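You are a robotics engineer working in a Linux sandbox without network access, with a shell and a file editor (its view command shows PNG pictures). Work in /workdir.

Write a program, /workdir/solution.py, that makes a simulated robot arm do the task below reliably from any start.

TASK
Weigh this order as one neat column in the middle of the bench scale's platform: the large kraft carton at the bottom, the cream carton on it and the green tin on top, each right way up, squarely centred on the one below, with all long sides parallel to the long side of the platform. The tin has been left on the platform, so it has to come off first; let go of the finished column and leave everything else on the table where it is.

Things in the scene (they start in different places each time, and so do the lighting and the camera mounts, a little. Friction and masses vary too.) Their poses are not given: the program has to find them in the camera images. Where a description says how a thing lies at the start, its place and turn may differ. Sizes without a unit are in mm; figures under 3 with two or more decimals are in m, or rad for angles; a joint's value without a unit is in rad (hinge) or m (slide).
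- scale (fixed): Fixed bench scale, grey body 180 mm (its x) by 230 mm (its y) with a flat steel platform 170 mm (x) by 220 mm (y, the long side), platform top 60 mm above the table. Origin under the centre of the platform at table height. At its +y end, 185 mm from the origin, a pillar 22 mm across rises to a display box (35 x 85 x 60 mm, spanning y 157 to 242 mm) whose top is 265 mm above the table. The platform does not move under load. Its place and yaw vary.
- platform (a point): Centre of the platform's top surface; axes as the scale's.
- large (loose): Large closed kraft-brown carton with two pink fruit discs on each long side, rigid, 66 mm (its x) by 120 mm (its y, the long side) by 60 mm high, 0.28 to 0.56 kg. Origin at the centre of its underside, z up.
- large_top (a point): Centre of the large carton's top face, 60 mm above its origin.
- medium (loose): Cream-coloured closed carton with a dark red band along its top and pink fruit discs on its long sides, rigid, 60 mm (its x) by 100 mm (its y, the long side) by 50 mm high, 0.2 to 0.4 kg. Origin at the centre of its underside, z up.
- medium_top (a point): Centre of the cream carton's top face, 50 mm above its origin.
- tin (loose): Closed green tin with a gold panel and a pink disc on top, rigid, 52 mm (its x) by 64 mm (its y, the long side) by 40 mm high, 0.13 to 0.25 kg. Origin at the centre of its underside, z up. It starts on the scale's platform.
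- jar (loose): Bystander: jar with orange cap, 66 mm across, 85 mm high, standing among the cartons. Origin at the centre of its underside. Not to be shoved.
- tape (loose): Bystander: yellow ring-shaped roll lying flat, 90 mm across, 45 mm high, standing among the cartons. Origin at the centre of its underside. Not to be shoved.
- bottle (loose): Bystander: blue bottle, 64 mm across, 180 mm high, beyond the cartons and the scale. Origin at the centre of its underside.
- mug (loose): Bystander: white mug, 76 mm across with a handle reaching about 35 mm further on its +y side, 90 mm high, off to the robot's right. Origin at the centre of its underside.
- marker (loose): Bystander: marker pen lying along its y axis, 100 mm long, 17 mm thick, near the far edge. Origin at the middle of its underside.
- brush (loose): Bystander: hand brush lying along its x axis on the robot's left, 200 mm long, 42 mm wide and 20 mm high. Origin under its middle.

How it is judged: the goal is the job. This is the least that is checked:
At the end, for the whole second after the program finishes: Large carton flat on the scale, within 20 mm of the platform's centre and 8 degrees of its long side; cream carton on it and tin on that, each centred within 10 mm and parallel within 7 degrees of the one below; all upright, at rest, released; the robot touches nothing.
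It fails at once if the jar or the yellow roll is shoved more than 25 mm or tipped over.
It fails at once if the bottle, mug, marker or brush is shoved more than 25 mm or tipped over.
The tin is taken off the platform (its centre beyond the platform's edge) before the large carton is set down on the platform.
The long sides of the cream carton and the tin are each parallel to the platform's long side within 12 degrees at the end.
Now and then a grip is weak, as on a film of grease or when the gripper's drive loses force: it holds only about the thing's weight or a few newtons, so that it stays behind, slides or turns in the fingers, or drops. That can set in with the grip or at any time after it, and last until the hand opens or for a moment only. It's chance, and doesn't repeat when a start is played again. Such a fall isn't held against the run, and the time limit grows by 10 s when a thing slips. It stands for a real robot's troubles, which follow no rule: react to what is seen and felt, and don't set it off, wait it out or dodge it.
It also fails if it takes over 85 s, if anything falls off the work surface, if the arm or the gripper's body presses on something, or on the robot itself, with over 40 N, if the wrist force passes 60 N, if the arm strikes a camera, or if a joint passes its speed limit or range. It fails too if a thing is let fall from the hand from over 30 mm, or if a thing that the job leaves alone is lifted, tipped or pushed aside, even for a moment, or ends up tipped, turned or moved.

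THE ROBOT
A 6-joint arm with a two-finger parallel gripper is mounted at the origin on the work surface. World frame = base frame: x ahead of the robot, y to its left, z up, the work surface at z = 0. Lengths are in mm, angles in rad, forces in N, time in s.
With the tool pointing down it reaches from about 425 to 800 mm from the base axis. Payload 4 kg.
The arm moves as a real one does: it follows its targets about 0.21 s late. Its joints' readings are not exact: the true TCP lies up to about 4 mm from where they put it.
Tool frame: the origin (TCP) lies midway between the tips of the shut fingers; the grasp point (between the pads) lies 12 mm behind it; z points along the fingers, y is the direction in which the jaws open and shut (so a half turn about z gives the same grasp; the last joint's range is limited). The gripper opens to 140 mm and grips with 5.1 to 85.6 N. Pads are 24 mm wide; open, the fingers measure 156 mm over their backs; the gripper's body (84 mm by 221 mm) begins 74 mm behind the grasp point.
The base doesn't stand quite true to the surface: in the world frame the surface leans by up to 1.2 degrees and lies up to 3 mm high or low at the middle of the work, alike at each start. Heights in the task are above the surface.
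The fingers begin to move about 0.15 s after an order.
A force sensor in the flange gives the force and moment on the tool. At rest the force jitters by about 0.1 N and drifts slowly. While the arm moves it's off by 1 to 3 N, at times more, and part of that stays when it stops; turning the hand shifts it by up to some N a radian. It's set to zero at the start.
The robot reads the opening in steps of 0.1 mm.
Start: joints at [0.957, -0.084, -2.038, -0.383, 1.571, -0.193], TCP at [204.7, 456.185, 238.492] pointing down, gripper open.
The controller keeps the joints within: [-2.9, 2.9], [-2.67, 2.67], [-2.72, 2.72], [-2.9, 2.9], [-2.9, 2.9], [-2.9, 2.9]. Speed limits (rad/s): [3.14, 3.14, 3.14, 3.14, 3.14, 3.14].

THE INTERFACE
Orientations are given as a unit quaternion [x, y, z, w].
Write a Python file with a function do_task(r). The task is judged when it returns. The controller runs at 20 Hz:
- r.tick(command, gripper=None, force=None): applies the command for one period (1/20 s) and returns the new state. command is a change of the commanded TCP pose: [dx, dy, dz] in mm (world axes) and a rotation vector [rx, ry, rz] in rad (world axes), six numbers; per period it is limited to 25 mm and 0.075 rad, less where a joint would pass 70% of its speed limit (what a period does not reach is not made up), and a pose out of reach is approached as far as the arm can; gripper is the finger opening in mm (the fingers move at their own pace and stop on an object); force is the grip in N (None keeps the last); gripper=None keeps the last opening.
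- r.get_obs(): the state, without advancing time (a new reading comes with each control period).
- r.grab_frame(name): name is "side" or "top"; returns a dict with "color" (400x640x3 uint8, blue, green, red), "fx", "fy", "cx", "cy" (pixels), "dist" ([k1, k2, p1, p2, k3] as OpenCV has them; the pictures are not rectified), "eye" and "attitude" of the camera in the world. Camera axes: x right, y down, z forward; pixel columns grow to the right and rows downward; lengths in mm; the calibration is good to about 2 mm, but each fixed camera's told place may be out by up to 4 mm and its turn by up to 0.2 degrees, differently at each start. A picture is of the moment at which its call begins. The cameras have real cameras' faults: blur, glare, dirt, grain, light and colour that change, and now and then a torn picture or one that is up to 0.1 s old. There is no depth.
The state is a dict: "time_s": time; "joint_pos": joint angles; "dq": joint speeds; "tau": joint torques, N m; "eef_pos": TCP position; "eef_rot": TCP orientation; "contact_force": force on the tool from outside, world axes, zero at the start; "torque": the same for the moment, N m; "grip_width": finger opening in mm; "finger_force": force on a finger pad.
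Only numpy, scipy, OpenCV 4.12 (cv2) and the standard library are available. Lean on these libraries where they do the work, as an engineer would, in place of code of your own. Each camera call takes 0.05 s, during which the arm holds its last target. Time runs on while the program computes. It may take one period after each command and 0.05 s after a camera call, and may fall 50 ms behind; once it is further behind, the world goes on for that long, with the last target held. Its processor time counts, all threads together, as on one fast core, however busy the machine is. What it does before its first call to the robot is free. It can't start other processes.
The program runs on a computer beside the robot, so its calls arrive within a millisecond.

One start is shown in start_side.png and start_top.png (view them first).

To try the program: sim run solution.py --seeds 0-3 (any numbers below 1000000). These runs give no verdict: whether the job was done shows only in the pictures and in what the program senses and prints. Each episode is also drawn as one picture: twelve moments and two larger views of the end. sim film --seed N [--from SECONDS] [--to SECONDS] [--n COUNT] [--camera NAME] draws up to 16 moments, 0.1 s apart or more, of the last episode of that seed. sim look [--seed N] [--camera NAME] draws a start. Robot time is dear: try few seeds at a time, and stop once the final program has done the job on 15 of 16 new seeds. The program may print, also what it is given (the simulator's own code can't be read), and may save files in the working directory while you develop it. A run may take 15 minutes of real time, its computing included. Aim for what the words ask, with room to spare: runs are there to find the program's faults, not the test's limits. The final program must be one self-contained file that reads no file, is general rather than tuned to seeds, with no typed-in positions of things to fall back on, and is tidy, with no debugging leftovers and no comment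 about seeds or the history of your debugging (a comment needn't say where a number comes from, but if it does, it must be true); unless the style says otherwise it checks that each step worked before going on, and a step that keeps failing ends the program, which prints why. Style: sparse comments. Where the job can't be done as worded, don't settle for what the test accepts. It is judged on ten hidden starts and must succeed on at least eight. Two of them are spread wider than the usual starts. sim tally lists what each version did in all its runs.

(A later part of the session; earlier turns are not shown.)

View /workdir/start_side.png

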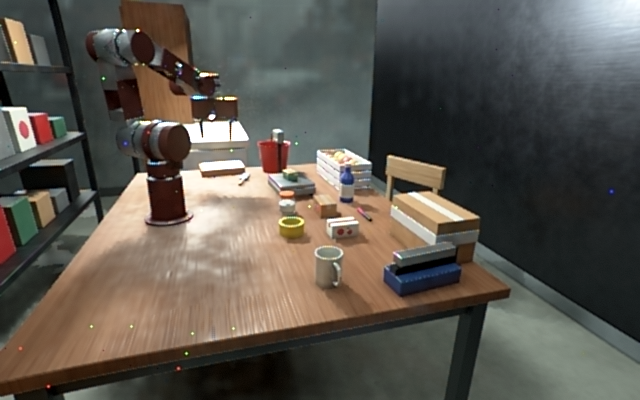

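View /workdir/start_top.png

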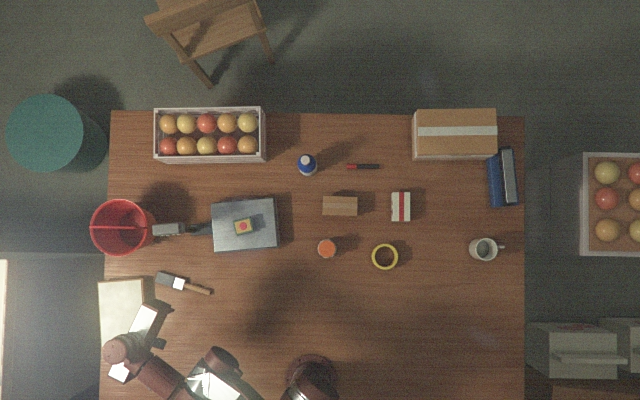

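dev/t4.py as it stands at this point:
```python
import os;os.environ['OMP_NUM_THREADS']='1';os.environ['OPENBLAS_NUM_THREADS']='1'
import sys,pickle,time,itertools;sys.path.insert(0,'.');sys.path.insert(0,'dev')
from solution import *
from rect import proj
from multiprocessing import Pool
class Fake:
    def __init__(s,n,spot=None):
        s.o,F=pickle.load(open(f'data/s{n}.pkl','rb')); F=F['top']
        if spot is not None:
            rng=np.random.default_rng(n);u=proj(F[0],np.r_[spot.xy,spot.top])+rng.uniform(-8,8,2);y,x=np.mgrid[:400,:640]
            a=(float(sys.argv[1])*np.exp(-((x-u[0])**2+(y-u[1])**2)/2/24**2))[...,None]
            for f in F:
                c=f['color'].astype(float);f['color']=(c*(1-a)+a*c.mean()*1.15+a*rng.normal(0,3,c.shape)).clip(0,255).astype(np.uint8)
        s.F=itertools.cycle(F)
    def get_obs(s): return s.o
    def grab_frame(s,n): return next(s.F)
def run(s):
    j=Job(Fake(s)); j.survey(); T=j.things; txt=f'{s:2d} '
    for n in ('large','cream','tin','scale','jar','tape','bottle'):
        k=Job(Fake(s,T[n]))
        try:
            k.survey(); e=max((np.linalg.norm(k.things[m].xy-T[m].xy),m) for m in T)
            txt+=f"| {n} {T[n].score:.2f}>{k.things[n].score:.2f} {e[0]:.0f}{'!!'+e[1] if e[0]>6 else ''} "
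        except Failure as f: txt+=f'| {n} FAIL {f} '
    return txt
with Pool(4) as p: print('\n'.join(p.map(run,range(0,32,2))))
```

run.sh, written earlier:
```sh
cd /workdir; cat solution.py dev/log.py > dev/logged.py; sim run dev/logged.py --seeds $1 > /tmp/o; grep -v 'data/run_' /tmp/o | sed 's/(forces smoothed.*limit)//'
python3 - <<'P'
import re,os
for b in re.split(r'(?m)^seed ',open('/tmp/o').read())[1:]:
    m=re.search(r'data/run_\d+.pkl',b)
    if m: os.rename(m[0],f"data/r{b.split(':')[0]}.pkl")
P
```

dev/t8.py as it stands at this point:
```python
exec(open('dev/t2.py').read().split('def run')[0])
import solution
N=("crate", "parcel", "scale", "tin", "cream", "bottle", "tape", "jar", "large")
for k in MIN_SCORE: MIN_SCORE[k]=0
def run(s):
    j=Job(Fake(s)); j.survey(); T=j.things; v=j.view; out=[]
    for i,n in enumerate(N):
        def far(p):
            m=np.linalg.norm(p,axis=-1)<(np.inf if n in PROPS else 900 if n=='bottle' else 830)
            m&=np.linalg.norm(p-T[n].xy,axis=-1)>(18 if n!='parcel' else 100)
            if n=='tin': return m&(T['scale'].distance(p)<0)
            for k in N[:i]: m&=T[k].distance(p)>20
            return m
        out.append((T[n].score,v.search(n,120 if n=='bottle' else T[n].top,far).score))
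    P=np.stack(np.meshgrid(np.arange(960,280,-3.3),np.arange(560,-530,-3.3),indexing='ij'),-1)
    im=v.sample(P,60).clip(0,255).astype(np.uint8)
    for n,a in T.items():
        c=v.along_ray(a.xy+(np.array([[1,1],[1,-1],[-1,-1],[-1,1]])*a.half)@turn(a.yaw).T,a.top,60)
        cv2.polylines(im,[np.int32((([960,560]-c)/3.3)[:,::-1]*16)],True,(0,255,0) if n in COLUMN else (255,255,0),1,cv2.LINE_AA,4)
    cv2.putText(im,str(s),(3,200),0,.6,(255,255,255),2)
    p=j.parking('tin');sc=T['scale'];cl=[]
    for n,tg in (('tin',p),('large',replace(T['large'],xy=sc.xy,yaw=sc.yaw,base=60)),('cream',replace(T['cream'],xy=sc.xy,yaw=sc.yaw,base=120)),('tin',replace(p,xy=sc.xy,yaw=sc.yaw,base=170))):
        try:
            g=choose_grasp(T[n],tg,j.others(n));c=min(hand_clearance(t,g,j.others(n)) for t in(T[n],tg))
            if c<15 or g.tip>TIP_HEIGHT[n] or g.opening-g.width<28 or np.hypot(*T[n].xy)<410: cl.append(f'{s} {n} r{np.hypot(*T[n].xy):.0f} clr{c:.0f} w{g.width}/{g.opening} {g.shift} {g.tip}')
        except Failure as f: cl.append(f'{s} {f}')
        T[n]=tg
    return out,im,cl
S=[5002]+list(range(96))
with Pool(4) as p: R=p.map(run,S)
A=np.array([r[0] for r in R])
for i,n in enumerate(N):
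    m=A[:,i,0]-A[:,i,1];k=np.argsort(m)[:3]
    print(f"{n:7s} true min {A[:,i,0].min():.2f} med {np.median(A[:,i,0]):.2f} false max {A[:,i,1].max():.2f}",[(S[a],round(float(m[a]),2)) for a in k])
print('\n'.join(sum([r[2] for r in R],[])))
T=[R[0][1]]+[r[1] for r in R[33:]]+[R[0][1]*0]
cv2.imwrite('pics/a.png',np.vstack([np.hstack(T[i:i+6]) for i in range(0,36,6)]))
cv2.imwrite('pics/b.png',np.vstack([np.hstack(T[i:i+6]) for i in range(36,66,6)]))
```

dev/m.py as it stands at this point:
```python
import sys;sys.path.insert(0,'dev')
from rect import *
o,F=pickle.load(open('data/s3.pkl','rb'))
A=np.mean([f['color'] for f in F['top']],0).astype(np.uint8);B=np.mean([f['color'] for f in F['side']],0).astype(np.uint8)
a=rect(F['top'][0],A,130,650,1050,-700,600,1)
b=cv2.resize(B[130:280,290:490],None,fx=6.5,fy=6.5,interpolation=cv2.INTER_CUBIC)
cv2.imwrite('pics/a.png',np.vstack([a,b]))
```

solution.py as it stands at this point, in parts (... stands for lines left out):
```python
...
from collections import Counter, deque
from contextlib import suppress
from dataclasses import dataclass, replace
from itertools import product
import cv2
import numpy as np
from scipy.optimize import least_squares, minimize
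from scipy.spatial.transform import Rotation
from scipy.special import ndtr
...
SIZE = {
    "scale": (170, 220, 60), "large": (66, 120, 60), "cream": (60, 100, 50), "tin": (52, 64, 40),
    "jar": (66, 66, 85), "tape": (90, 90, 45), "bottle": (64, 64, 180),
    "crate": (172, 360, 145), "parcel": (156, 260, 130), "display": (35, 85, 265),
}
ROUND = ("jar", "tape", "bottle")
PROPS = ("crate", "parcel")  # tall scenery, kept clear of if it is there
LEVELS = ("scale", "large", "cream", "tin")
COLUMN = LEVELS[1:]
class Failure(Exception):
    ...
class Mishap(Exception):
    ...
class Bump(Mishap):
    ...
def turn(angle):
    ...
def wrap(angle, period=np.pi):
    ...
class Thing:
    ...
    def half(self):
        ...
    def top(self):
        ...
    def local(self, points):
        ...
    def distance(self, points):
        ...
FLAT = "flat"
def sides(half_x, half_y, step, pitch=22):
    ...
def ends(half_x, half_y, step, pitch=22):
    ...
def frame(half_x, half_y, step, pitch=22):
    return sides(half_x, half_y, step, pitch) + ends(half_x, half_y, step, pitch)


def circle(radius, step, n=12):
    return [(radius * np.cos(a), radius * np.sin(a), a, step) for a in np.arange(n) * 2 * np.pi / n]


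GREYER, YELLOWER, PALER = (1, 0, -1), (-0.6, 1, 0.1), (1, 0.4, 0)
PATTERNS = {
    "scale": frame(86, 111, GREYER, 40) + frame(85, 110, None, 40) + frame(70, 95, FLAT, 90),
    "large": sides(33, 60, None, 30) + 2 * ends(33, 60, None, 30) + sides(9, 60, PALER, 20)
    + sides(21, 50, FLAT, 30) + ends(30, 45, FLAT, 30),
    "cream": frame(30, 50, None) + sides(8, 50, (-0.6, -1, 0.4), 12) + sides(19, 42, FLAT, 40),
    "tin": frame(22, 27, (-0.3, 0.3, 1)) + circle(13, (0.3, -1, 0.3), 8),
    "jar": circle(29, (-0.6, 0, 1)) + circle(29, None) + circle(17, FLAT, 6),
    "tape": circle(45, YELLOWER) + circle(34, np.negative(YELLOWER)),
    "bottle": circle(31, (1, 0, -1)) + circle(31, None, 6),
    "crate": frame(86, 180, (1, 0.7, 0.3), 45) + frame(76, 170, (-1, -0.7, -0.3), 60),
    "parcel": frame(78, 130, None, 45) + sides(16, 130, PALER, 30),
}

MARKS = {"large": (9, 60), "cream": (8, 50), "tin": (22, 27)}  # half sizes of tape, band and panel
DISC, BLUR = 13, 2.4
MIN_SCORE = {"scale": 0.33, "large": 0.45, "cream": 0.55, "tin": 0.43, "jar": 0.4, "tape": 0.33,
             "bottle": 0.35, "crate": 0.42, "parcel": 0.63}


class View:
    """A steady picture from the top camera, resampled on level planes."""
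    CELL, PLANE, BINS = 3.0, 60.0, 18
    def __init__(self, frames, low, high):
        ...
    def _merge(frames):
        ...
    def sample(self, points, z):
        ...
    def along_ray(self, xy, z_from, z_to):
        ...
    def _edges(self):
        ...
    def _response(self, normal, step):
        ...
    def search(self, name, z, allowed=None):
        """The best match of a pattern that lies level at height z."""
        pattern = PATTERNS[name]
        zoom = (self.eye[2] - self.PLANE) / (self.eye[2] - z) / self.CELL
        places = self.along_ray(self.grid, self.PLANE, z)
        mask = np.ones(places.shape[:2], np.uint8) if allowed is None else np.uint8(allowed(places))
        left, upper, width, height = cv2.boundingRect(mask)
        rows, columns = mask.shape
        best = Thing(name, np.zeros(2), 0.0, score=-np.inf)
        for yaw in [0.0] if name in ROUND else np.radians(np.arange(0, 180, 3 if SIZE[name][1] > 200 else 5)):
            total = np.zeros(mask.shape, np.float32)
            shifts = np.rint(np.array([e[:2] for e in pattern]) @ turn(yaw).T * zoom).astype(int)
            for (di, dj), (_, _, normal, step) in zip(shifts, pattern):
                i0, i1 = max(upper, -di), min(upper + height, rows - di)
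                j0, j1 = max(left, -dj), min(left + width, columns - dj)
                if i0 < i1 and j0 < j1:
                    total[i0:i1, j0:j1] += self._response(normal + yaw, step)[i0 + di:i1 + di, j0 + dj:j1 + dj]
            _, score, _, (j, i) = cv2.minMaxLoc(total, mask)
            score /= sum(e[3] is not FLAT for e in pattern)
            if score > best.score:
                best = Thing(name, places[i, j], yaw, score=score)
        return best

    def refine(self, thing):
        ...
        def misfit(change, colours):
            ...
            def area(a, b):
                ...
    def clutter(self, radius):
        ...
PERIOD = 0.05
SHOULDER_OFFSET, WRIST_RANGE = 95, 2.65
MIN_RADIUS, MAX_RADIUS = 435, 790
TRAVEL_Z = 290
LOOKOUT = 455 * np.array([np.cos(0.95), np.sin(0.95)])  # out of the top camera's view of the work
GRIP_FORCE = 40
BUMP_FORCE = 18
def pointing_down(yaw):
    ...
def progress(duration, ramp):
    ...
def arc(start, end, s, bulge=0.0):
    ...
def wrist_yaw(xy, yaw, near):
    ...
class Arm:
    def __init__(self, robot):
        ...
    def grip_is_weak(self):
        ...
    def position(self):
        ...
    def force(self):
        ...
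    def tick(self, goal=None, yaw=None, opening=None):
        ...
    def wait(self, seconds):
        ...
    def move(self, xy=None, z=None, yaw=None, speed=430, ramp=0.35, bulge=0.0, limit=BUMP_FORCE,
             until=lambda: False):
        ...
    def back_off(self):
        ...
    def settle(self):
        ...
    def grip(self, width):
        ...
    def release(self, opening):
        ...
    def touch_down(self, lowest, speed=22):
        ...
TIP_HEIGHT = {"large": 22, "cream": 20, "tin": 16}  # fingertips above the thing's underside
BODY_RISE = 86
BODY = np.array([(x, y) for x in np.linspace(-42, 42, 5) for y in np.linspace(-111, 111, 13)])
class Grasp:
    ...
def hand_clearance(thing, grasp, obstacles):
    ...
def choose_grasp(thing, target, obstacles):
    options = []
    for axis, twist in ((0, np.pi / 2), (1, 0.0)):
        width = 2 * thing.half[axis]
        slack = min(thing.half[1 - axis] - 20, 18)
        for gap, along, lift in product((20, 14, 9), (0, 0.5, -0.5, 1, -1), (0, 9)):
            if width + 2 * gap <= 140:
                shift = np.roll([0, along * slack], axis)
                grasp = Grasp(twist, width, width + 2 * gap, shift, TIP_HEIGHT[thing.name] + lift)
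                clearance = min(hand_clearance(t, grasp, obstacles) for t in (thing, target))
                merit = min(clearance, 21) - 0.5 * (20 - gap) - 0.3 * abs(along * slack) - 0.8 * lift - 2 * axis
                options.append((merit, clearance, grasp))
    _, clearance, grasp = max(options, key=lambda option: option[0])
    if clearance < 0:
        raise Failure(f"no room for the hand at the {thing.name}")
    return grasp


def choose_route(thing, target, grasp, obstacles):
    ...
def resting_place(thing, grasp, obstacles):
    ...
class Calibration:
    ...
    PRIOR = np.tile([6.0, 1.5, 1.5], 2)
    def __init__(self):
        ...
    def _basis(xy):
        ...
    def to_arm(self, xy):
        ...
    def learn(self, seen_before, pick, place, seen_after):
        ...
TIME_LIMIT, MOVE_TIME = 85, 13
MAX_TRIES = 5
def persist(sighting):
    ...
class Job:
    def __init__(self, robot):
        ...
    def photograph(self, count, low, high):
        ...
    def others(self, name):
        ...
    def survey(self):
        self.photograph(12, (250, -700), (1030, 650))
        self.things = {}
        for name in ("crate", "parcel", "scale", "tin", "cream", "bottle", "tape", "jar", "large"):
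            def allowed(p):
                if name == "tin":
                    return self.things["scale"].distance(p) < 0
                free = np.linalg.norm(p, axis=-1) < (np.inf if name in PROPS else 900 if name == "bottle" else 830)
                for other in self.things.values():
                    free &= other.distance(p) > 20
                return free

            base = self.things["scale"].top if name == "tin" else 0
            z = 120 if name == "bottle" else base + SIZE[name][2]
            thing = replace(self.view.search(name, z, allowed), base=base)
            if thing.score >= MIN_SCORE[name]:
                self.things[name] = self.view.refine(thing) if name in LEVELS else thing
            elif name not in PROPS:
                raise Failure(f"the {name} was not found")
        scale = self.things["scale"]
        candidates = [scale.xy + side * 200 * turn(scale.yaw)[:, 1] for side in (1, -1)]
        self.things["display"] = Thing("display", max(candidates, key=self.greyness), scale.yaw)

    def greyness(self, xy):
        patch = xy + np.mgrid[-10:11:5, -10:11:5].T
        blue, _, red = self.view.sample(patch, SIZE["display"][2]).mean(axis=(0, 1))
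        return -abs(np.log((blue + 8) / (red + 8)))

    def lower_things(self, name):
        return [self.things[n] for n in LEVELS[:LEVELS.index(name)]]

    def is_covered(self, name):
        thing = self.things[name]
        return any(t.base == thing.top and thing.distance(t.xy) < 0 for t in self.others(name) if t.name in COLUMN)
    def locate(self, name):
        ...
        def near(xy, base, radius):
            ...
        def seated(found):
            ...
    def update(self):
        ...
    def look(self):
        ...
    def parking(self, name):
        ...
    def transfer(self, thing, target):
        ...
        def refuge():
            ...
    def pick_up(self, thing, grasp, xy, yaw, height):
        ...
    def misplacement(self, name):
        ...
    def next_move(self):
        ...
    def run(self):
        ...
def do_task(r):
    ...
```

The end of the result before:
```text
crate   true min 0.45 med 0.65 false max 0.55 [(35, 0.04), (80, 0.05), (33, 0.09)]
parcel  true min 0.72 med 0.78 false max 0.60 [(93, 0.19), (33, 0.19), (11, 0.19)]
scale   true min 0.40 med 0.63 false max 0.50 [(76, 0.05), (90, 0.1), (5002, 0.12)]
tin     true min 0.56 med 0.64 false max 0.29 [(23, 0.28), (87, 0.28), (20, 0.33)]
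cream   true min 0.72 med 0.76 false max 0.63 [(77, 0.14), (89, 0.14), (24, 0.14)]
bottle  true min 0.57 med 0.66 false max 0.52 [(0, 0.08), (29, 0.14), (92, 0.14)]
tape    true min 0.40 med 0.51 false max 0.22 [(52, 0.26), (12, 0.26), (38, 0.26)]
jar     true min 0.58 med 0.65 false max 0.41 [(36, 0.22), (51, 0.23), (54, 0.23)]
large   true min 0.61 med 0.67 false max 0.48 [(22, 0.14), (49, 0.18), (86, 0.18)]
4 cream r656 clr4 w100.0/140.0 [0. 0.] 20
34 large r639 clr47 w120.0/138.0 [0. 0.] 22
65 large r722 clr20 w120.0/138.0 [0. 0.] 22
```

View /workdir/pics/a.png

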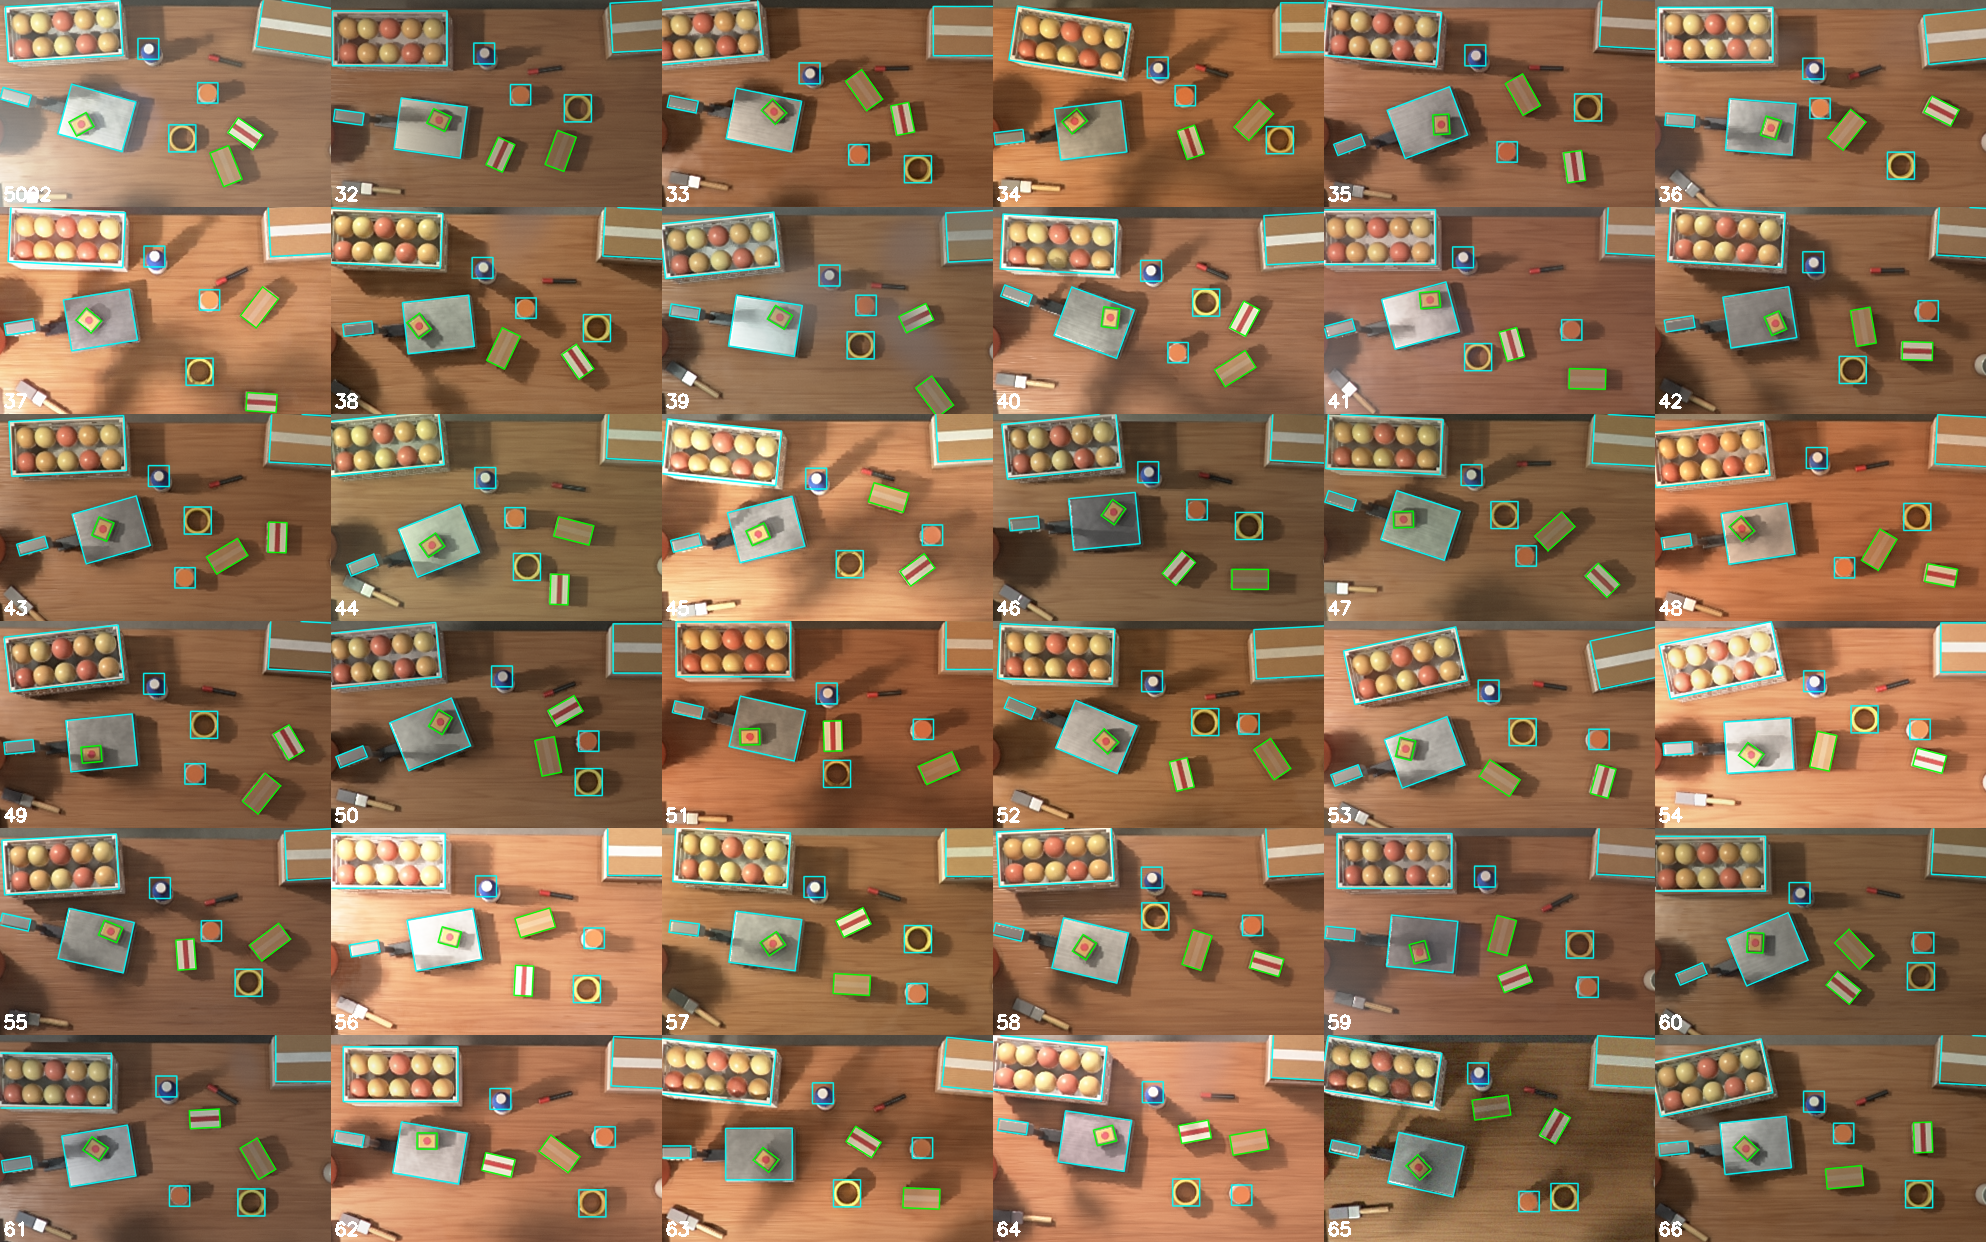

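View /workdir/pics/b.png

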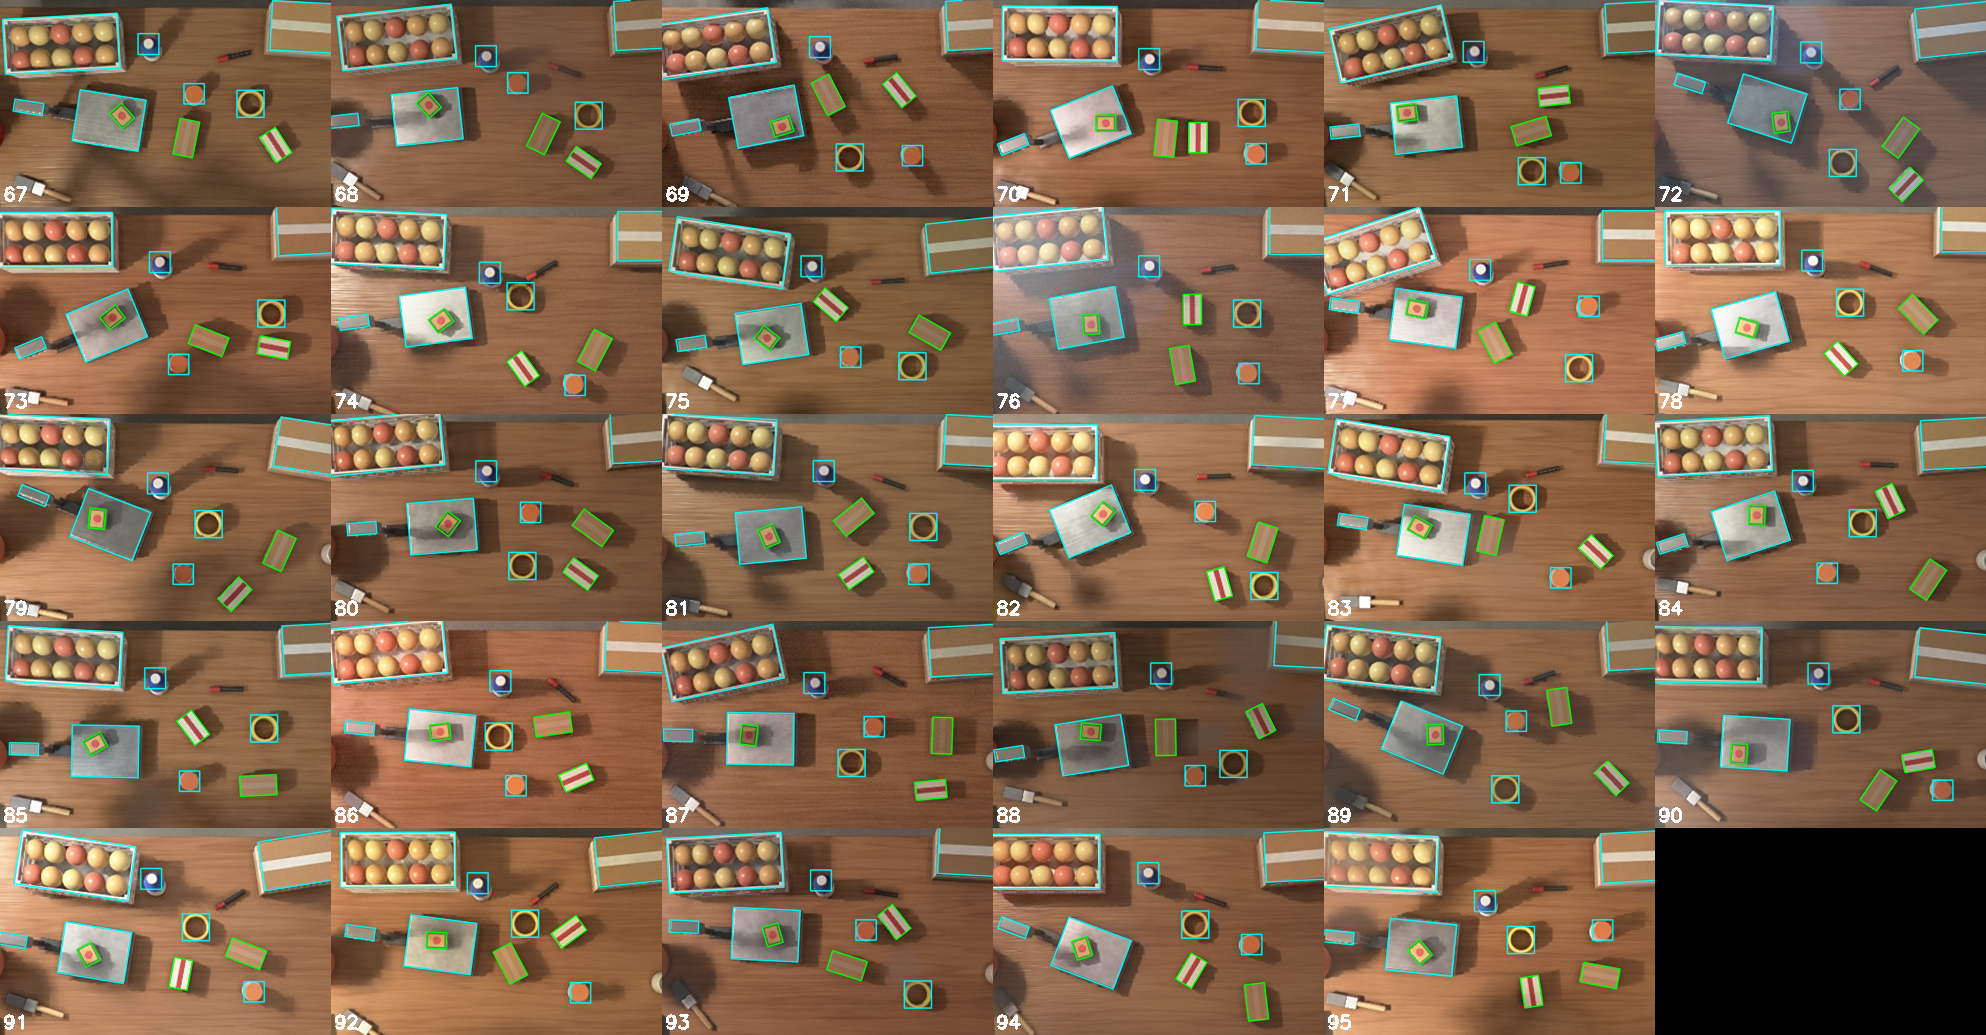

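```bash
cd /workdir; python3 - <<'E'
s=open('solution.py').read()
def rep(a,b):
    global s
    assert s.count(a)==1,(s.count(a),a); s=s.replace(a,b)
a=s.index('        for name in ("crate", "parcel", "scale"'); b=s.index('    def lower_things')
s=s[:a]+'''        for name in ("crate", "parcel", "tin", "scale", "cream", "bottle", "tape", "jar", "large"):
            def allowed(p):
                if name == "scale":
                    return self.things["tin"].distance(p) < 100
                free = np.linalg.norm(p, axis=-1) < (np.inf if name in PROPS else 900 if name == "bottle" else 830)
                for other in self.things.values():
                    free &= other.distance(p) > 20
                return free

            base = SIZE["scale"][2] if name == "tin" else 0
            z = BOTTLE_SHOULDER if name == "bottle" else base + SIZE[name][2]
            thing = replace(self.view.search(name, z, allowed), base=base)
            if thing.score >= MIN_SCORE[name]:
                self.things[name] = self.view.refine(thing) if name in LEVELS else thing
            elif name not in PROPS:
                raise Failure(f"the {name} was not found")
        scale = self.things["scale"]
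        candidates = [scale.xy + side * 200 * turn(scale.yaw)[:, 1] for side in (1, -1)]
        self.things["display"] = Thing("display", max(candidates, key=self.display_evidence), scale.yaw)

    def display_evidence(self, xy):
        """High for a grey box of the display's size at xy."""
        z = SIZE["display"][2]
        outline = self.view.search("display", z, lambda p: np.linalg.norm(p - xy, axis=-1) < 12)
        blue, _, red = self.view.sample(xy + np.mgrid[-10:11:5, -10:11:5].T, z).mean(axis=(0, 1))
        return outline.score - abs(np.log((blue + 8) / (red + 8)))

'''+s[b:]
rep('''PALER, 30),
}''','''PALER, 30),
    "display": frame(17, 42, None),
}''')
rep('DISC, BLUR = 13, 2.4','DISC, BLUR = 13, 2.4\nBOTTLE_SHOULDER = 120')
rep('(20, 14, 9)','(20, 14, 10)')
rep('SIZE[name][1] > 200 else 5','SIZE[name][1] > 200 else 5')
rep('''        for yaw in [0.0] if name in ROUND else np.radians(np.arange(0, 180, 3 if SIZE[name][1] > 200 else 5)):''','''        pitch = 180 if name in ROUND else 3 if SIZE[name][1] > 200 else 5
        for yaw in np.radians(np.arange(0, 180, pitch)):''')
open('solution.py','w').write(s)
t=open('dev/t8.py').read().replace('"scale", "tin", "cream"','"tin", "scale", "cream"').replace("if n=='tin': return m&(T['scale'].distance(p)<0)","if n=='scale': return m&(T['tin'].distance(p)<100)").replace("    P=np.stack","    out.append((j.display_evidence(T['display'].xy),j.display_evidence(2*T['scale'].xy-T['display'].xy))); assert T['display'].xy[1]>T['scale'].xy[1]\n    P=np.stack").replace("for i,n in enumerate(N):\n    m=A","for i,n in enumerate(N+('display',)):\n    m=A")
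open('dev/t8.py','w').write(t)
E
python3 dev/t8.py; python3 dev/t4.py 0.8 | grep -E '!!|FAIL'
```

```text
crate   true min 0.45 med 0.65 false max 0.55 [(35, 0.04), (80, 0.05), (33, 0.09)]
parcel  true min 0.72 med 0.78 false max 0.60 [(93, 0.19), (33, 0.19), (11, 0.19)]
tin     true min 0.56 med 0.64 false max 0.44 [(87, 0.16), (71, 0.17), (90, 0.19)]
scale   true min 0.40 med 0.63 false max 0.50 [(76, 0.05), (90, 0.1), (5002, 0.12)]
cream   true min 0.72 med 0.76 false max 0.63 [(77, 0.14), (89, 0.14), (24, 0.14)]
bottle  true min 0.57 med 0.66 false max 0.52 [(0, 0.08), (29, 0.14), (92, 0.14)]
tape    true min 0.40 med 0.51 false max 0.22 [(52, 0.26), (12, 0.26), (38, 0.26)]
jar     true min 0.58 med 0.65 false max 0.41 [(36, 0.22), (51, 0.23), (54, 0.23)]
large   true min 0.61 med 0.67 false max 0.48 [(22, 0.14), (49, 0.18), (86, 0.18)]
display true min 0.51 med 0.69 false max 0.25 [(19, 0.41), (72, 0.5), (90, 0.53)]
4 cream r656 clr4 w100.0/140.0 [0. 0.] 20
34 large r639 clr47 w120.0/140.0 [0. 0.] 22
65 large r722 clr20 w120.0/140.0 [0. 0.] 22
```

```bash
cd /workdir; cat > dev/t9.py <<'E'
exec(open('dev/t2.py').read().split('def run')[0])
I=[]
for s in (76,90,5002):
    j=Job(Fake(s)); j.survey(); v=j.view; a=j.things['scale']
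    b=v.search('scale',60,lambda p:(np.linalg.norm(p-a.xy,axis=-1)>18)&(j.things['tin'].distance(p)<100)); print(a,b,sep='\n')
    g=np.arange(220,-220,-.7);im=v.sample(a.xy+np.stack(np.meshgrid(g,g,indexing='ij'),-1),60).clip(0,255).astype(np.uint8)
    for t,col in((a,(0,255,0)),(b,(0,0,255))):
        for c in t.xy+(np.array([[1,1],[1,-1],[-1,-1],[-1,1]])*t.half)@turn(t.yaw).T: cv2.circle(im,np.int32((220-(c-a.xy))/.7)[::-1].tolist(),3,col,-1)
    I.append(im)
cv2.imwrite('pics/a.png',np.hstack(I))
E
python3 dev/t9.py
```

View /workdir/pics/a.png

```text
Thing(name='scale', xy=array([595.75835537, 252.50988047]), yaw=np.float64(0.18178503470366336), base=0, score=0.39802846908569334)
Thing(name='scale', xy=array([568., 272.]), yaw=np.float64(1.7802358370342162), base=0.0, score=0.3430736303329468)
Thing(name='scale', xy=array([558.53136462, 230.7414259 ]), yaw=np.float64(3.080270882343716), base=0, score=0.6011476993560791)
Thing(name='scale', xy=array([553., 149.]), yaw=np.float64(3.0892327760299634), base=0.0, score=0.5017242908477784)
Thing(name='scale', xy=array([572.40643449, 241.94488407]), yaw=np.float64(2.8708708788565414), base=0, score=0.5043519496917724)
Thing(name='scale', xy=array([559., 185.]), yaw=np.float64(2.9321531433504737), base=0.0, score=0.3879851341247559)
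```

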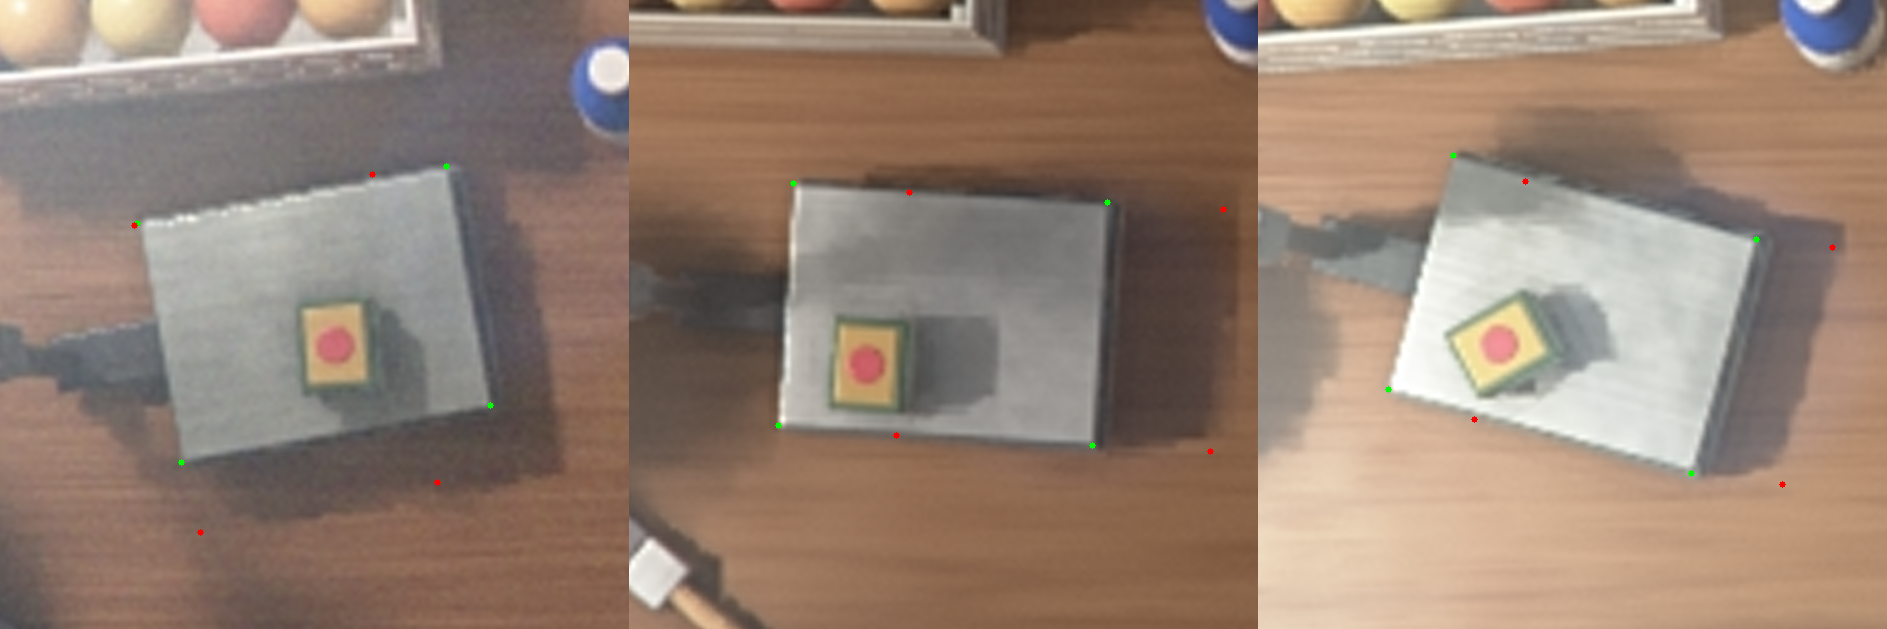

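```bash
cd /workdir; sed -i 's/GREYER, YELLOWER, PALER = (1, 0, -1),/STEEL, YELLOWER, PALER = (1, 0.5, -0.5),/; s/frame(86, 111, GREYER, 40)/frame(85, 110, STEEL, 30)/' solution.py; python3 dev/t8.py | grep -E 'scale|display'; python3 dev/t4.py 0.8 | grep -E '!!|FAIL'; for s in 34 65 5002; do bash dev/run.sh $s; done
```

```text
scale   true min 0.67 med 0.76 false max 0.49 [(46, 0.22), (63, 0.26), (25, 0.27)]
display true min 0.51 med 0.69 false max 0.25 [(19, 0.41), (72, 0.5), (90, 0.53)]
seed 34: ran (54.69 s, 1.54 s of it while the program computed)
  peaks : {'wrist_N': 13.43, 'joint_speed': 0.61}
  printed:
    0.0 tin(559.6,283.9,40.0,b60,s0.63) -> tin(362.7,253.5,-50.0,b0,s0.63) e=[0. 0.]
       11.3 touch tip=15.4 w=51.816
       13.6 seen tin(362.9,252.5,-49.0,b0,s0.61)
    13.6 large(564.0,-299.2,47.1,b0,s0.69) -> large(531.6,239.2,7.0,b60,s0.69) e=[0.4 1.2]
        Grasp(twist=0.0, width=np.float64(120.0), opening=np.float64(140.0), shift=array([0., 0.]), tip=22)
       25.5 touch tip=30.4 w=119.816
       27.8 seen large(531.1,240.2,7.3,b60,s0.64)
    27.8 cream(491.7,-91.3,-71.2,b0,s0.75) -> cream(531.1,240.2,7.3,b120,s0.75) e=[0.1 0.5]
       38.3 touch tip=25.0 w=59.839999999999996
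       40.7 seen cream(531.1,241.1,7.4,b120,s0.75)
    40.7 tin(362.9,252.5,-49.0,b0,s0.61) -> tin(531.1,241.1,7.4,b170,s0.61) e=[0.1 0.6]
       50.6 touch tip=15.5 w=51.816
       52.9 seen tin(531.6,242.3,8.7,b170,s0.56)
    large: 1.1 mm and 0.3 degrees from the one below.
    cream: 0.9 mm and 0.1 degrees from the one below.
    tin: 1.3 mm and 1.2 degrees from the one below.
seed 34 drawn, picture: /workdir/pics/film_128_34.png
1 run
seed 65: ran (56.8 s, 2.4 s of it while the program computed)
  peaks : {'wrist_N': 12.75, 'joint_speed': 0.59}
  printed:
    0.0 tin(523.5,240.8,-47.1,b60,s0.64) -> tin(371.5,257.4,42.9,b0,s0.64) e=[0. 0.]
       11.8 touch tip=15.9 w=51.952
       14.0 seen tin(378.7,259.2,43.5,b0,s0.63)
    14.0 large(721.9,9.8,8.1,b0,s0.64) -> large(533.7,225.4,-12.2,b60,s0.64) e=[-2.6 -5.5]
        Grasp(twist=0.0, width=np.float64(120.0), opening=np.float64(140.0), shift=array([0., 0.]), tip=22)
       26.1 touch tip=25.3 w=119.952
       28.5 seen large(533.3,225.3,-11.8,b60,s0.61)
    28.5 cream(661.4,-201.5,60.1,b0,s0.76) -> cream(533.3,225.3,-11.8,b120,s0.76) e=[-3.  -5.2]
       40.4 touch tip=27.1 w=59.839999999999996
       42.8 seen cream(534.2,227.3,-11.8,b120,s0.73)
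    42.8 tin(378.8,259.3,43.4,b0,s0.63) -> tin(534.2,227.3,-11.8,b170,s0.63) e=[-3.1 -6. ]
       52.7 touch tip=15.7 w=51.816
       55.0 seen tin(534.3,226.9,-11.5,b170,s0.56)
    large: 0.4 mm and 0.3 degrees from the one below.
    cream: 2.2 mm and 0.0 degrees from the one below.
    tin: 0.4 mm and 0.3 degrees from the one below.
seed 65 drawn, picture: /workdir/pics/film_129_65.png
1 run
seed 5002: ran (57.08 s, 1.72 s of it while the program computed)
  peaks : {'wrist_N': 15.09, 'joint_speed': 0.54}
  printed:
    0.0 tin(550.4,283.3,28.7,b60,s0.60) -> tin(411.6,282.6,-61.3,b0,s0.60) e=[0. 0.]
        Grasp(twist=1.5707963267948966, width=np.float64(52.0), opening=np.float64(92.0), shift=array([ 0., -6.]), tip=16)
       12.0 touch tip=16.0 w=51.816
       14.3 seen tin(414.5,289.4,-60.8,b0,s0.63)
    14.3 large(413.1,-184.5,-67.9,b0,s0.67) -> large(572.4,242.0,-15.5,b60,s0.67) e=[-5.9 -7.7]
       25.9 touch tip=28.3 w=65.96000000000001
       28.4 seen large(573.1,242.2,-15.6,b60,s0.63)
    28.4 cream(520.1,-249.6,-34.5,b0,s0.78) -> cream(573.1,242.2,-15.6,b120,s0.78) e=[-5.9 -7.4]
       40.8 touch tip=27.4 w=59.839999999999996
       43.2 seen cream(574.1,244.1,-15.4,b120,s0.69)
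    43.2 tin(414.4,289.3,-60.9,b0,s0.63) -> tin(574.1,244.1,-15.4,b170,s0.63) e=[-6.7 -8.3]
       52.9 touch tip=14.8 w=51.952
       55.3 seen tin(574.9,245.4,-15.8,b170,s0.60)
    large: 0.8 mm and 0.1 degrees from the one below.
    cream: 2.1 mm and 0.2 degrees from the one below.
    tin: 1.6 mm and 0.5 degrees from the one below.
seed 5002 drawn, picture: /workdir/pics/film_130_5002.png
1 run
```

```bash
cd /workdir; sed -i 's/"scale": 0.33/"scale": 0.45/' solution.py; python3 dev/t4.py 0.8 | grep -E '!!|FAIL'; sim run solution.py --seeds 7000-7007 > /tmp/f1; sed 's/(forces smoothed.*limit)//' /tmp/f1
```

```text
seed 7000: ran (59.21 s, 1.81 s of it while the program computed)
  peaks : {'wrist_N': 11.03, 'joint_speed': 0.52}
  printed:
    large: 2.8 mm and 0.3 degrees from the one below.
    cream: 1.4 mm and 0.4 degrees from the one below.
    tin: 1.0 mm and 0.7 degrees from the one below.
seed 7001: ran (56.28 s, 1.88 s of it while the program computed)
  peaks : {'wrist_N': 16.29, 'joint_speed': 0.61}
  printed:
    The grip on the tin is weak: setting it down and gripping again.
    large: 1.2 mm and 0.1 degrees from the one below.
    cream: 0.4 mm and 0.1 degrees from the one below.
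    tin: 0.9 mm and 0.0 degrees from the one below.
seed 7002: ran (61.58 s, 2.08 s of it while the program computed)
  peaks : {'wrist_N': 15.37, 'joint_speed': 0.6}
  printed:
    The grip on the tin is weak: setting it down and gripping again.
    The grip on the large is weak: setting it down and gripping again.
    large: 2.0 mm and 0.2 degrees from the one below.
    cream: 1.7 mm and 0.3 degrees from the one below.
    tin: 1.3 mm and 0.7 degrees from the one below.
seed 7003: ran (56.22 s, 2.02 s of it while the program computed)
  peaks : {'wrist_N': 12.07, 'joint_speed': 0.55}
  printed:
    large: 1.0 mm and 0.5 degrees from the one below.
    cream: 2.5 mm and 0.3 degrees from the one below.
    tin: 1.6 mm and 0.4 degrees from the one below.
seed 7004: ran (56.5 s, 2.1 s of it while the program computed)
  peaks : {'wrist_N': 10.42, 'joint_speed': 0.57}
  printed:
    large: 0.8 mm and 0.4 degrees from the one below.
    cream: 2.7 mm and 0.0 degrees from the one below.
    tin: 1.8 mm and 0.6 degrees from the one below.
seed 7005: ran (60.91 s, 2.11 s of it while the program computed)
  peaks : {'wrist_N': 10.71, 'joint_speed': 0.7}
  printed:
    The grip on the tin is weak: setting it down and gripping again.
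    The grip on the large is weak: setting it down and gripping again.
    large: 2.4 mm and 0.2 degrees from the one below.
    cream: 2.3 mm and 0.4 degrees from the one below.
    tin: 1.1 mm and 1.2 degrees from the one below.
seed 7006: ran (56.26 s, 1.96 s of it while the program computed)
  peaks : {'wrist_N': 13.91, 'joint_speed': 0.62}
  printed:
    large: 0.4 mm and 0.4 degrees from the one below.
    cream: 2.7 mm and 0.8 degrees from the one below.
    tin: 0.2 mm and 0.2 degrees from the one below.
seed 7007: ran (58.53 s, 2.03 s of it while the program computed)
  peaks : {'wrist_N': 13.36, 'joint_speed': 0.44}
  printed:
    large: 0.9 mm and 0.1 degrees from the one below.
    cream: 1.6 mm and 0.2 degrees from the one below.
    tin: 2.0 mm and 0.9 degrees from the one below.
seed 7000 drawn, picture: /workdir/pics/film_138_7000.png
seed 7001 drawn, picture: /workdir/pics/film_138_7001.png
seed 7002 drawn, picture: /workdir/pics/film_138_7002.png
seed 7003 drawn, picture: /workdir/pics/film_138_7003.png
seed 7004 drawn, picture: /workdir/pics/film_138_7004.png
seed 7005 drawn, picture: /workdir/pics/film_138_7005.png
seed 7006 drawn, picture: /workdir/pics/film_138_7006.png
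seed 7007 drawn, picture: /workdir/pics/film_138_7007.png
8 run
```

```bash
cd /workdir; sim run solution.py --seeds 7008-7015 > /tmp/f2; sed 's/(forces smoothed.*limit)//' /tmp/f2; python3 - <<'E'
import cv2,glob,numpy as np
T=[]
for s in range(7000,7016):
    a=cv2.imread(glob.glob(f'pics/film_*_{s}.png')[0])
    t=cv2.resize(a[675+140:675+330,130:440],None,fx=1.05,fy=1.05,interpolation=cv2.INTER_CUBIC)
    b=cv2.resize(a[675+135:675+280,820:950],(170,t.shape[0]),interpolation=cv2.INTER_CUBIC)
    x=np.hstack([t,b]);cv2.putText(x,str(s),(3,195),0,.6,(255,255,255),2);T.append(x)
cv2.imwrite('pics/a.png',np.vstack([np.hstack(T[i:i+4]) for i in range(0,16,4)]))
E
sim tally | tail -30
```

View /workdir/pics/a.png

```text
seed 7008: ran (57.33 s, 2.02 s of it while the program computed)
  peaks : {'wrist_N': 11.69, 'joint_speed': 0.52}
  printed:
    large: 2.6 mm and 0.6 degrees from the one below.
    cream: 0.5 mm and 0.2 degrees from the one below.
    tin: 1.3 mm and 0.7 degrees from the one below.
seed 7009: ran (57.68 s, 2.02 s of it while the program computed)
  peaks : {'wrist_N': 14.02, 'joint_speed': 0.69}
  printed:
    large: 3.3 mm and 0.3 degrees from the one below.
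    cream: 2.7 mm and 0.1 degrees from the one below.
    tin: 1.8 mm and 1.2 degrees from the one below.
seed 7010: ran (56.07 s, 2.17 s of it while the program computed)
  peaks : {'wrist_N': 14.94, 'joint_speed': 0.68}
  printed:
    large: 1.5 mm and 0.0 degrees from the one below.
    cream: 0.4 mm and 0.1 degrees from the one below.
    tin: 0.8 mm and 0.6 degrees from the one below.
seed 7011: ran (56.48 s, 2.03 s of it while the program computed)
  peaks : {'wrist_N': 14.53, 'joint_speed': 0.68}
  printed:
    large: 1.0 mm and 0.1 degrees from the one below.
    cream: 0.8 mm and 0.1 degrees from the one below.
    tin: 0.4 mm and 0.2 degrees from the one below.
seed 7012: ran (56.91 s, 2.01 s of it while the program computed)
  peaks : {'wrist_N': 13.28, 'joint_speed': 0.5}
  printed:
    large: 1.9 mm and 0.2 degrees from the one below.
    cream: 1.4 mm and 0.1 degrees from the one below.
    tin: 1.0 mm and 0.2 degrees from the one below.
seed 7013: ran (54.17 s, 2.12 s of it while the program computed)
  peaks : {'wrist_N': 12.04, 'joint_speed': 0.7}
  printed:
    large: 1.9 mm and 0.1 degrees from the one below.
    cream: 2.2 mm and 0.4 degrees from the one below.
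    tin: 0.8 mm and 0.9 degrees from the one below.
seed 7014: ran (57.47 s, 2.22 s of it while the program computed)
  peaks : {'wrist_N': 12.12, 'joint_speed': 0.52}
  printed:
    large: 2.2 mm and 0.3 degrees from the one below.
    cream: 0.7 mm and 0.9 degrees from the one below.
    tin: 0.7 mm and 0.2 degrees from the one below.
seed 7015: ran (56.14 s, 2.04 s of it while the program computed)
  peaks : {'wrist_N': 14.22, 'joint_speed': 0.65}
  printed:
    large: 0.4 mm and 0.3 degrees from the one below.
    cream: 2.4 mm and 0.2 degrees from the one below.
    tin: 1.6 mm and 0.8 degrees from the one below.
seed 7008 drawn, picture: /workdir/pics/film_146_7008.png
seed 7009 drawn, picture: /workdir/pics/film_146_7009.png
seed 7010 drawn, picture: /workdir/pics/film_146_7010.png
seed 7011 drawn, picture: /workdir/pics/film_146_7011.png
seed 7012 drawn, picture: /workdir/pics/film_146_7012.png
seed 7013 drawn, picture: /workdir/pics/film_146_7013.png
seed 7014 drawn, picture: /workdir/pics/film_146_7014.png
seed 7015 drawn, picture: /workdir/pics/film_146_7015.png
8 run
version 1, dev/cap.py: 97 runs, on seeds 0-95,5002; peak wrist force 0 N, highest fall 0 mm, largest shift of a thing to be left alone 0 mm
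version 2, dev/logged.py: 2 runs, on seeds 2-3; peak wrist force 16 N, highest fall 0 mm, largest shift of a thing to be left alone 0 mm
version 3, dev/logged.py: 4 runs, on seeds 0,4,21-22; peak wrist force 17 N, highest fall 0 mm, largest shift of a thing to be left alone 0 mm
version 4, dev/logged.py: 8 runs, on seeds 100-107; peak wrist force 20 N, highest fall 0 mm, largest shift of a thing to be left alone 0 mm
version 5, dev/logged.py: 6 runs, on seeds 200-205; peak wrist force 15 N, highest fall 126 mm, largest shift of a thing to be left alone 0 mm
version 6, dev/logged.py: 1 runs, on seeds 17; peak wrist force 14 N, highest fall 0 mm, largest shift of a thing to be left alone 0 mm
version 7, dev/logged.py: 1 runs, on seeds 1; peak wrist force 12 N, highest fall 0 mm, largest shift of a thing to be left alone 0 mm
version 8, solution.py: 8 runs, on seeds 5000-5007; peak wrist force 20 N, highest fall 0 mm, largest shift of a thing to be left alone 0 mm
version 9, dev/logged.py: 3 runs, on seeds 34,65,5002; peak wrist force 15 N, highest fall 0 mm, largest shift of a thing to be left alone 0 mm
version 10, solution.py as it stands: 16 runs, on seeds 7000-7015; peak wrist force 16 N, highest fall 0 mm, largest shift of a thing to be left alone 0 mm
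```

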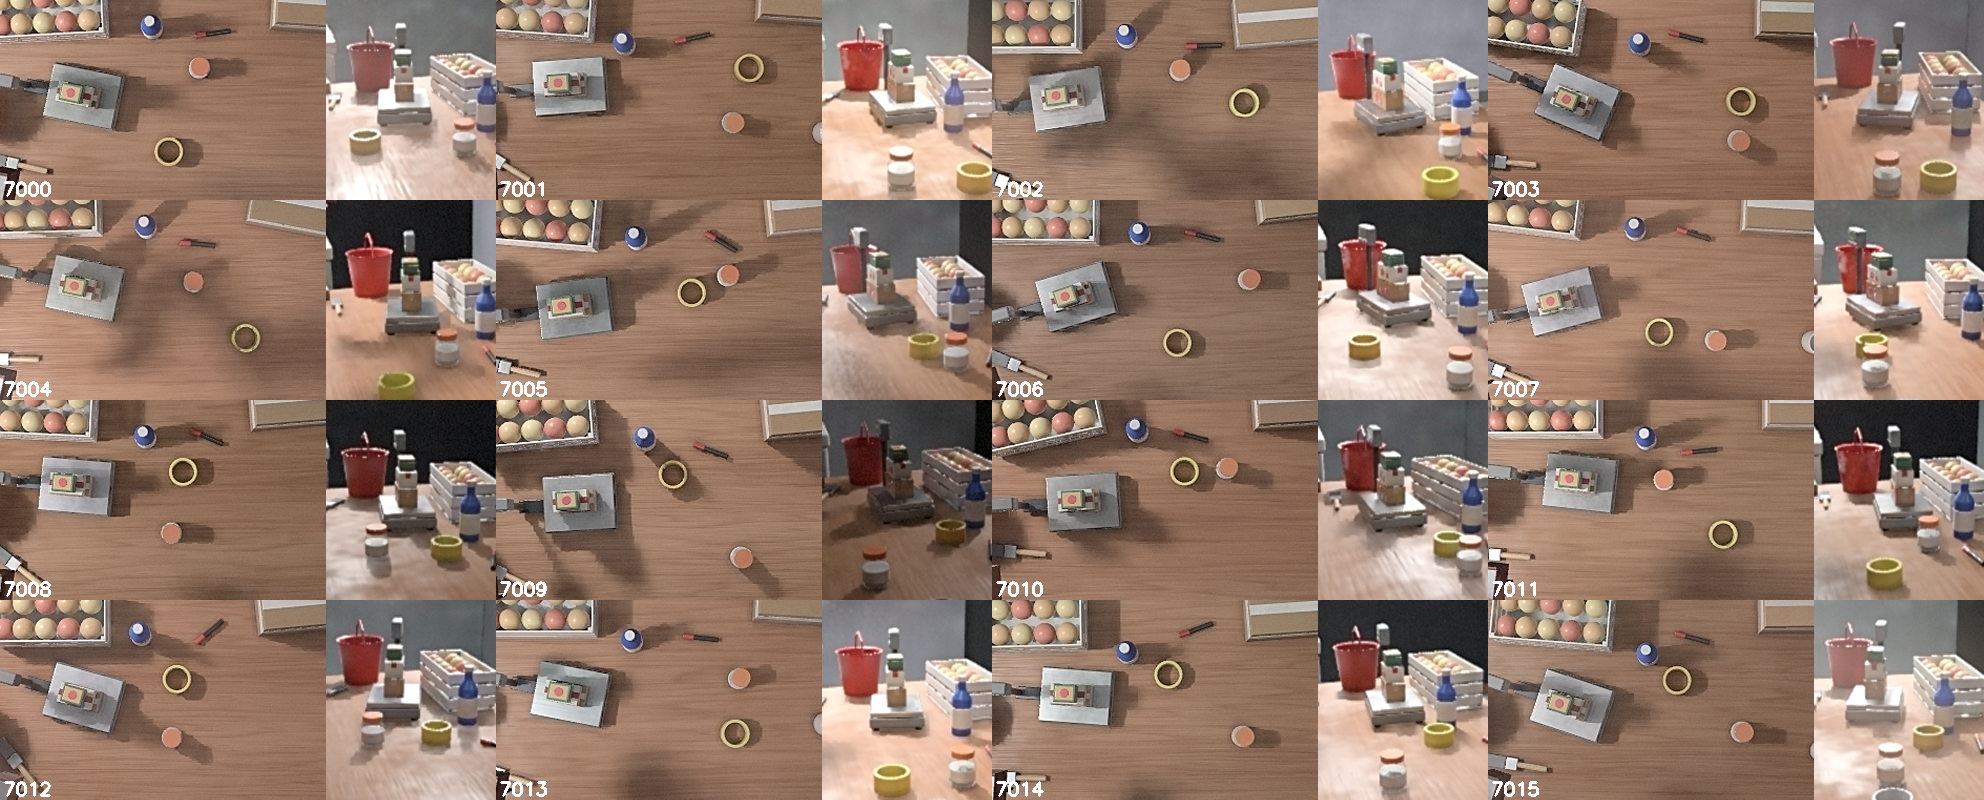

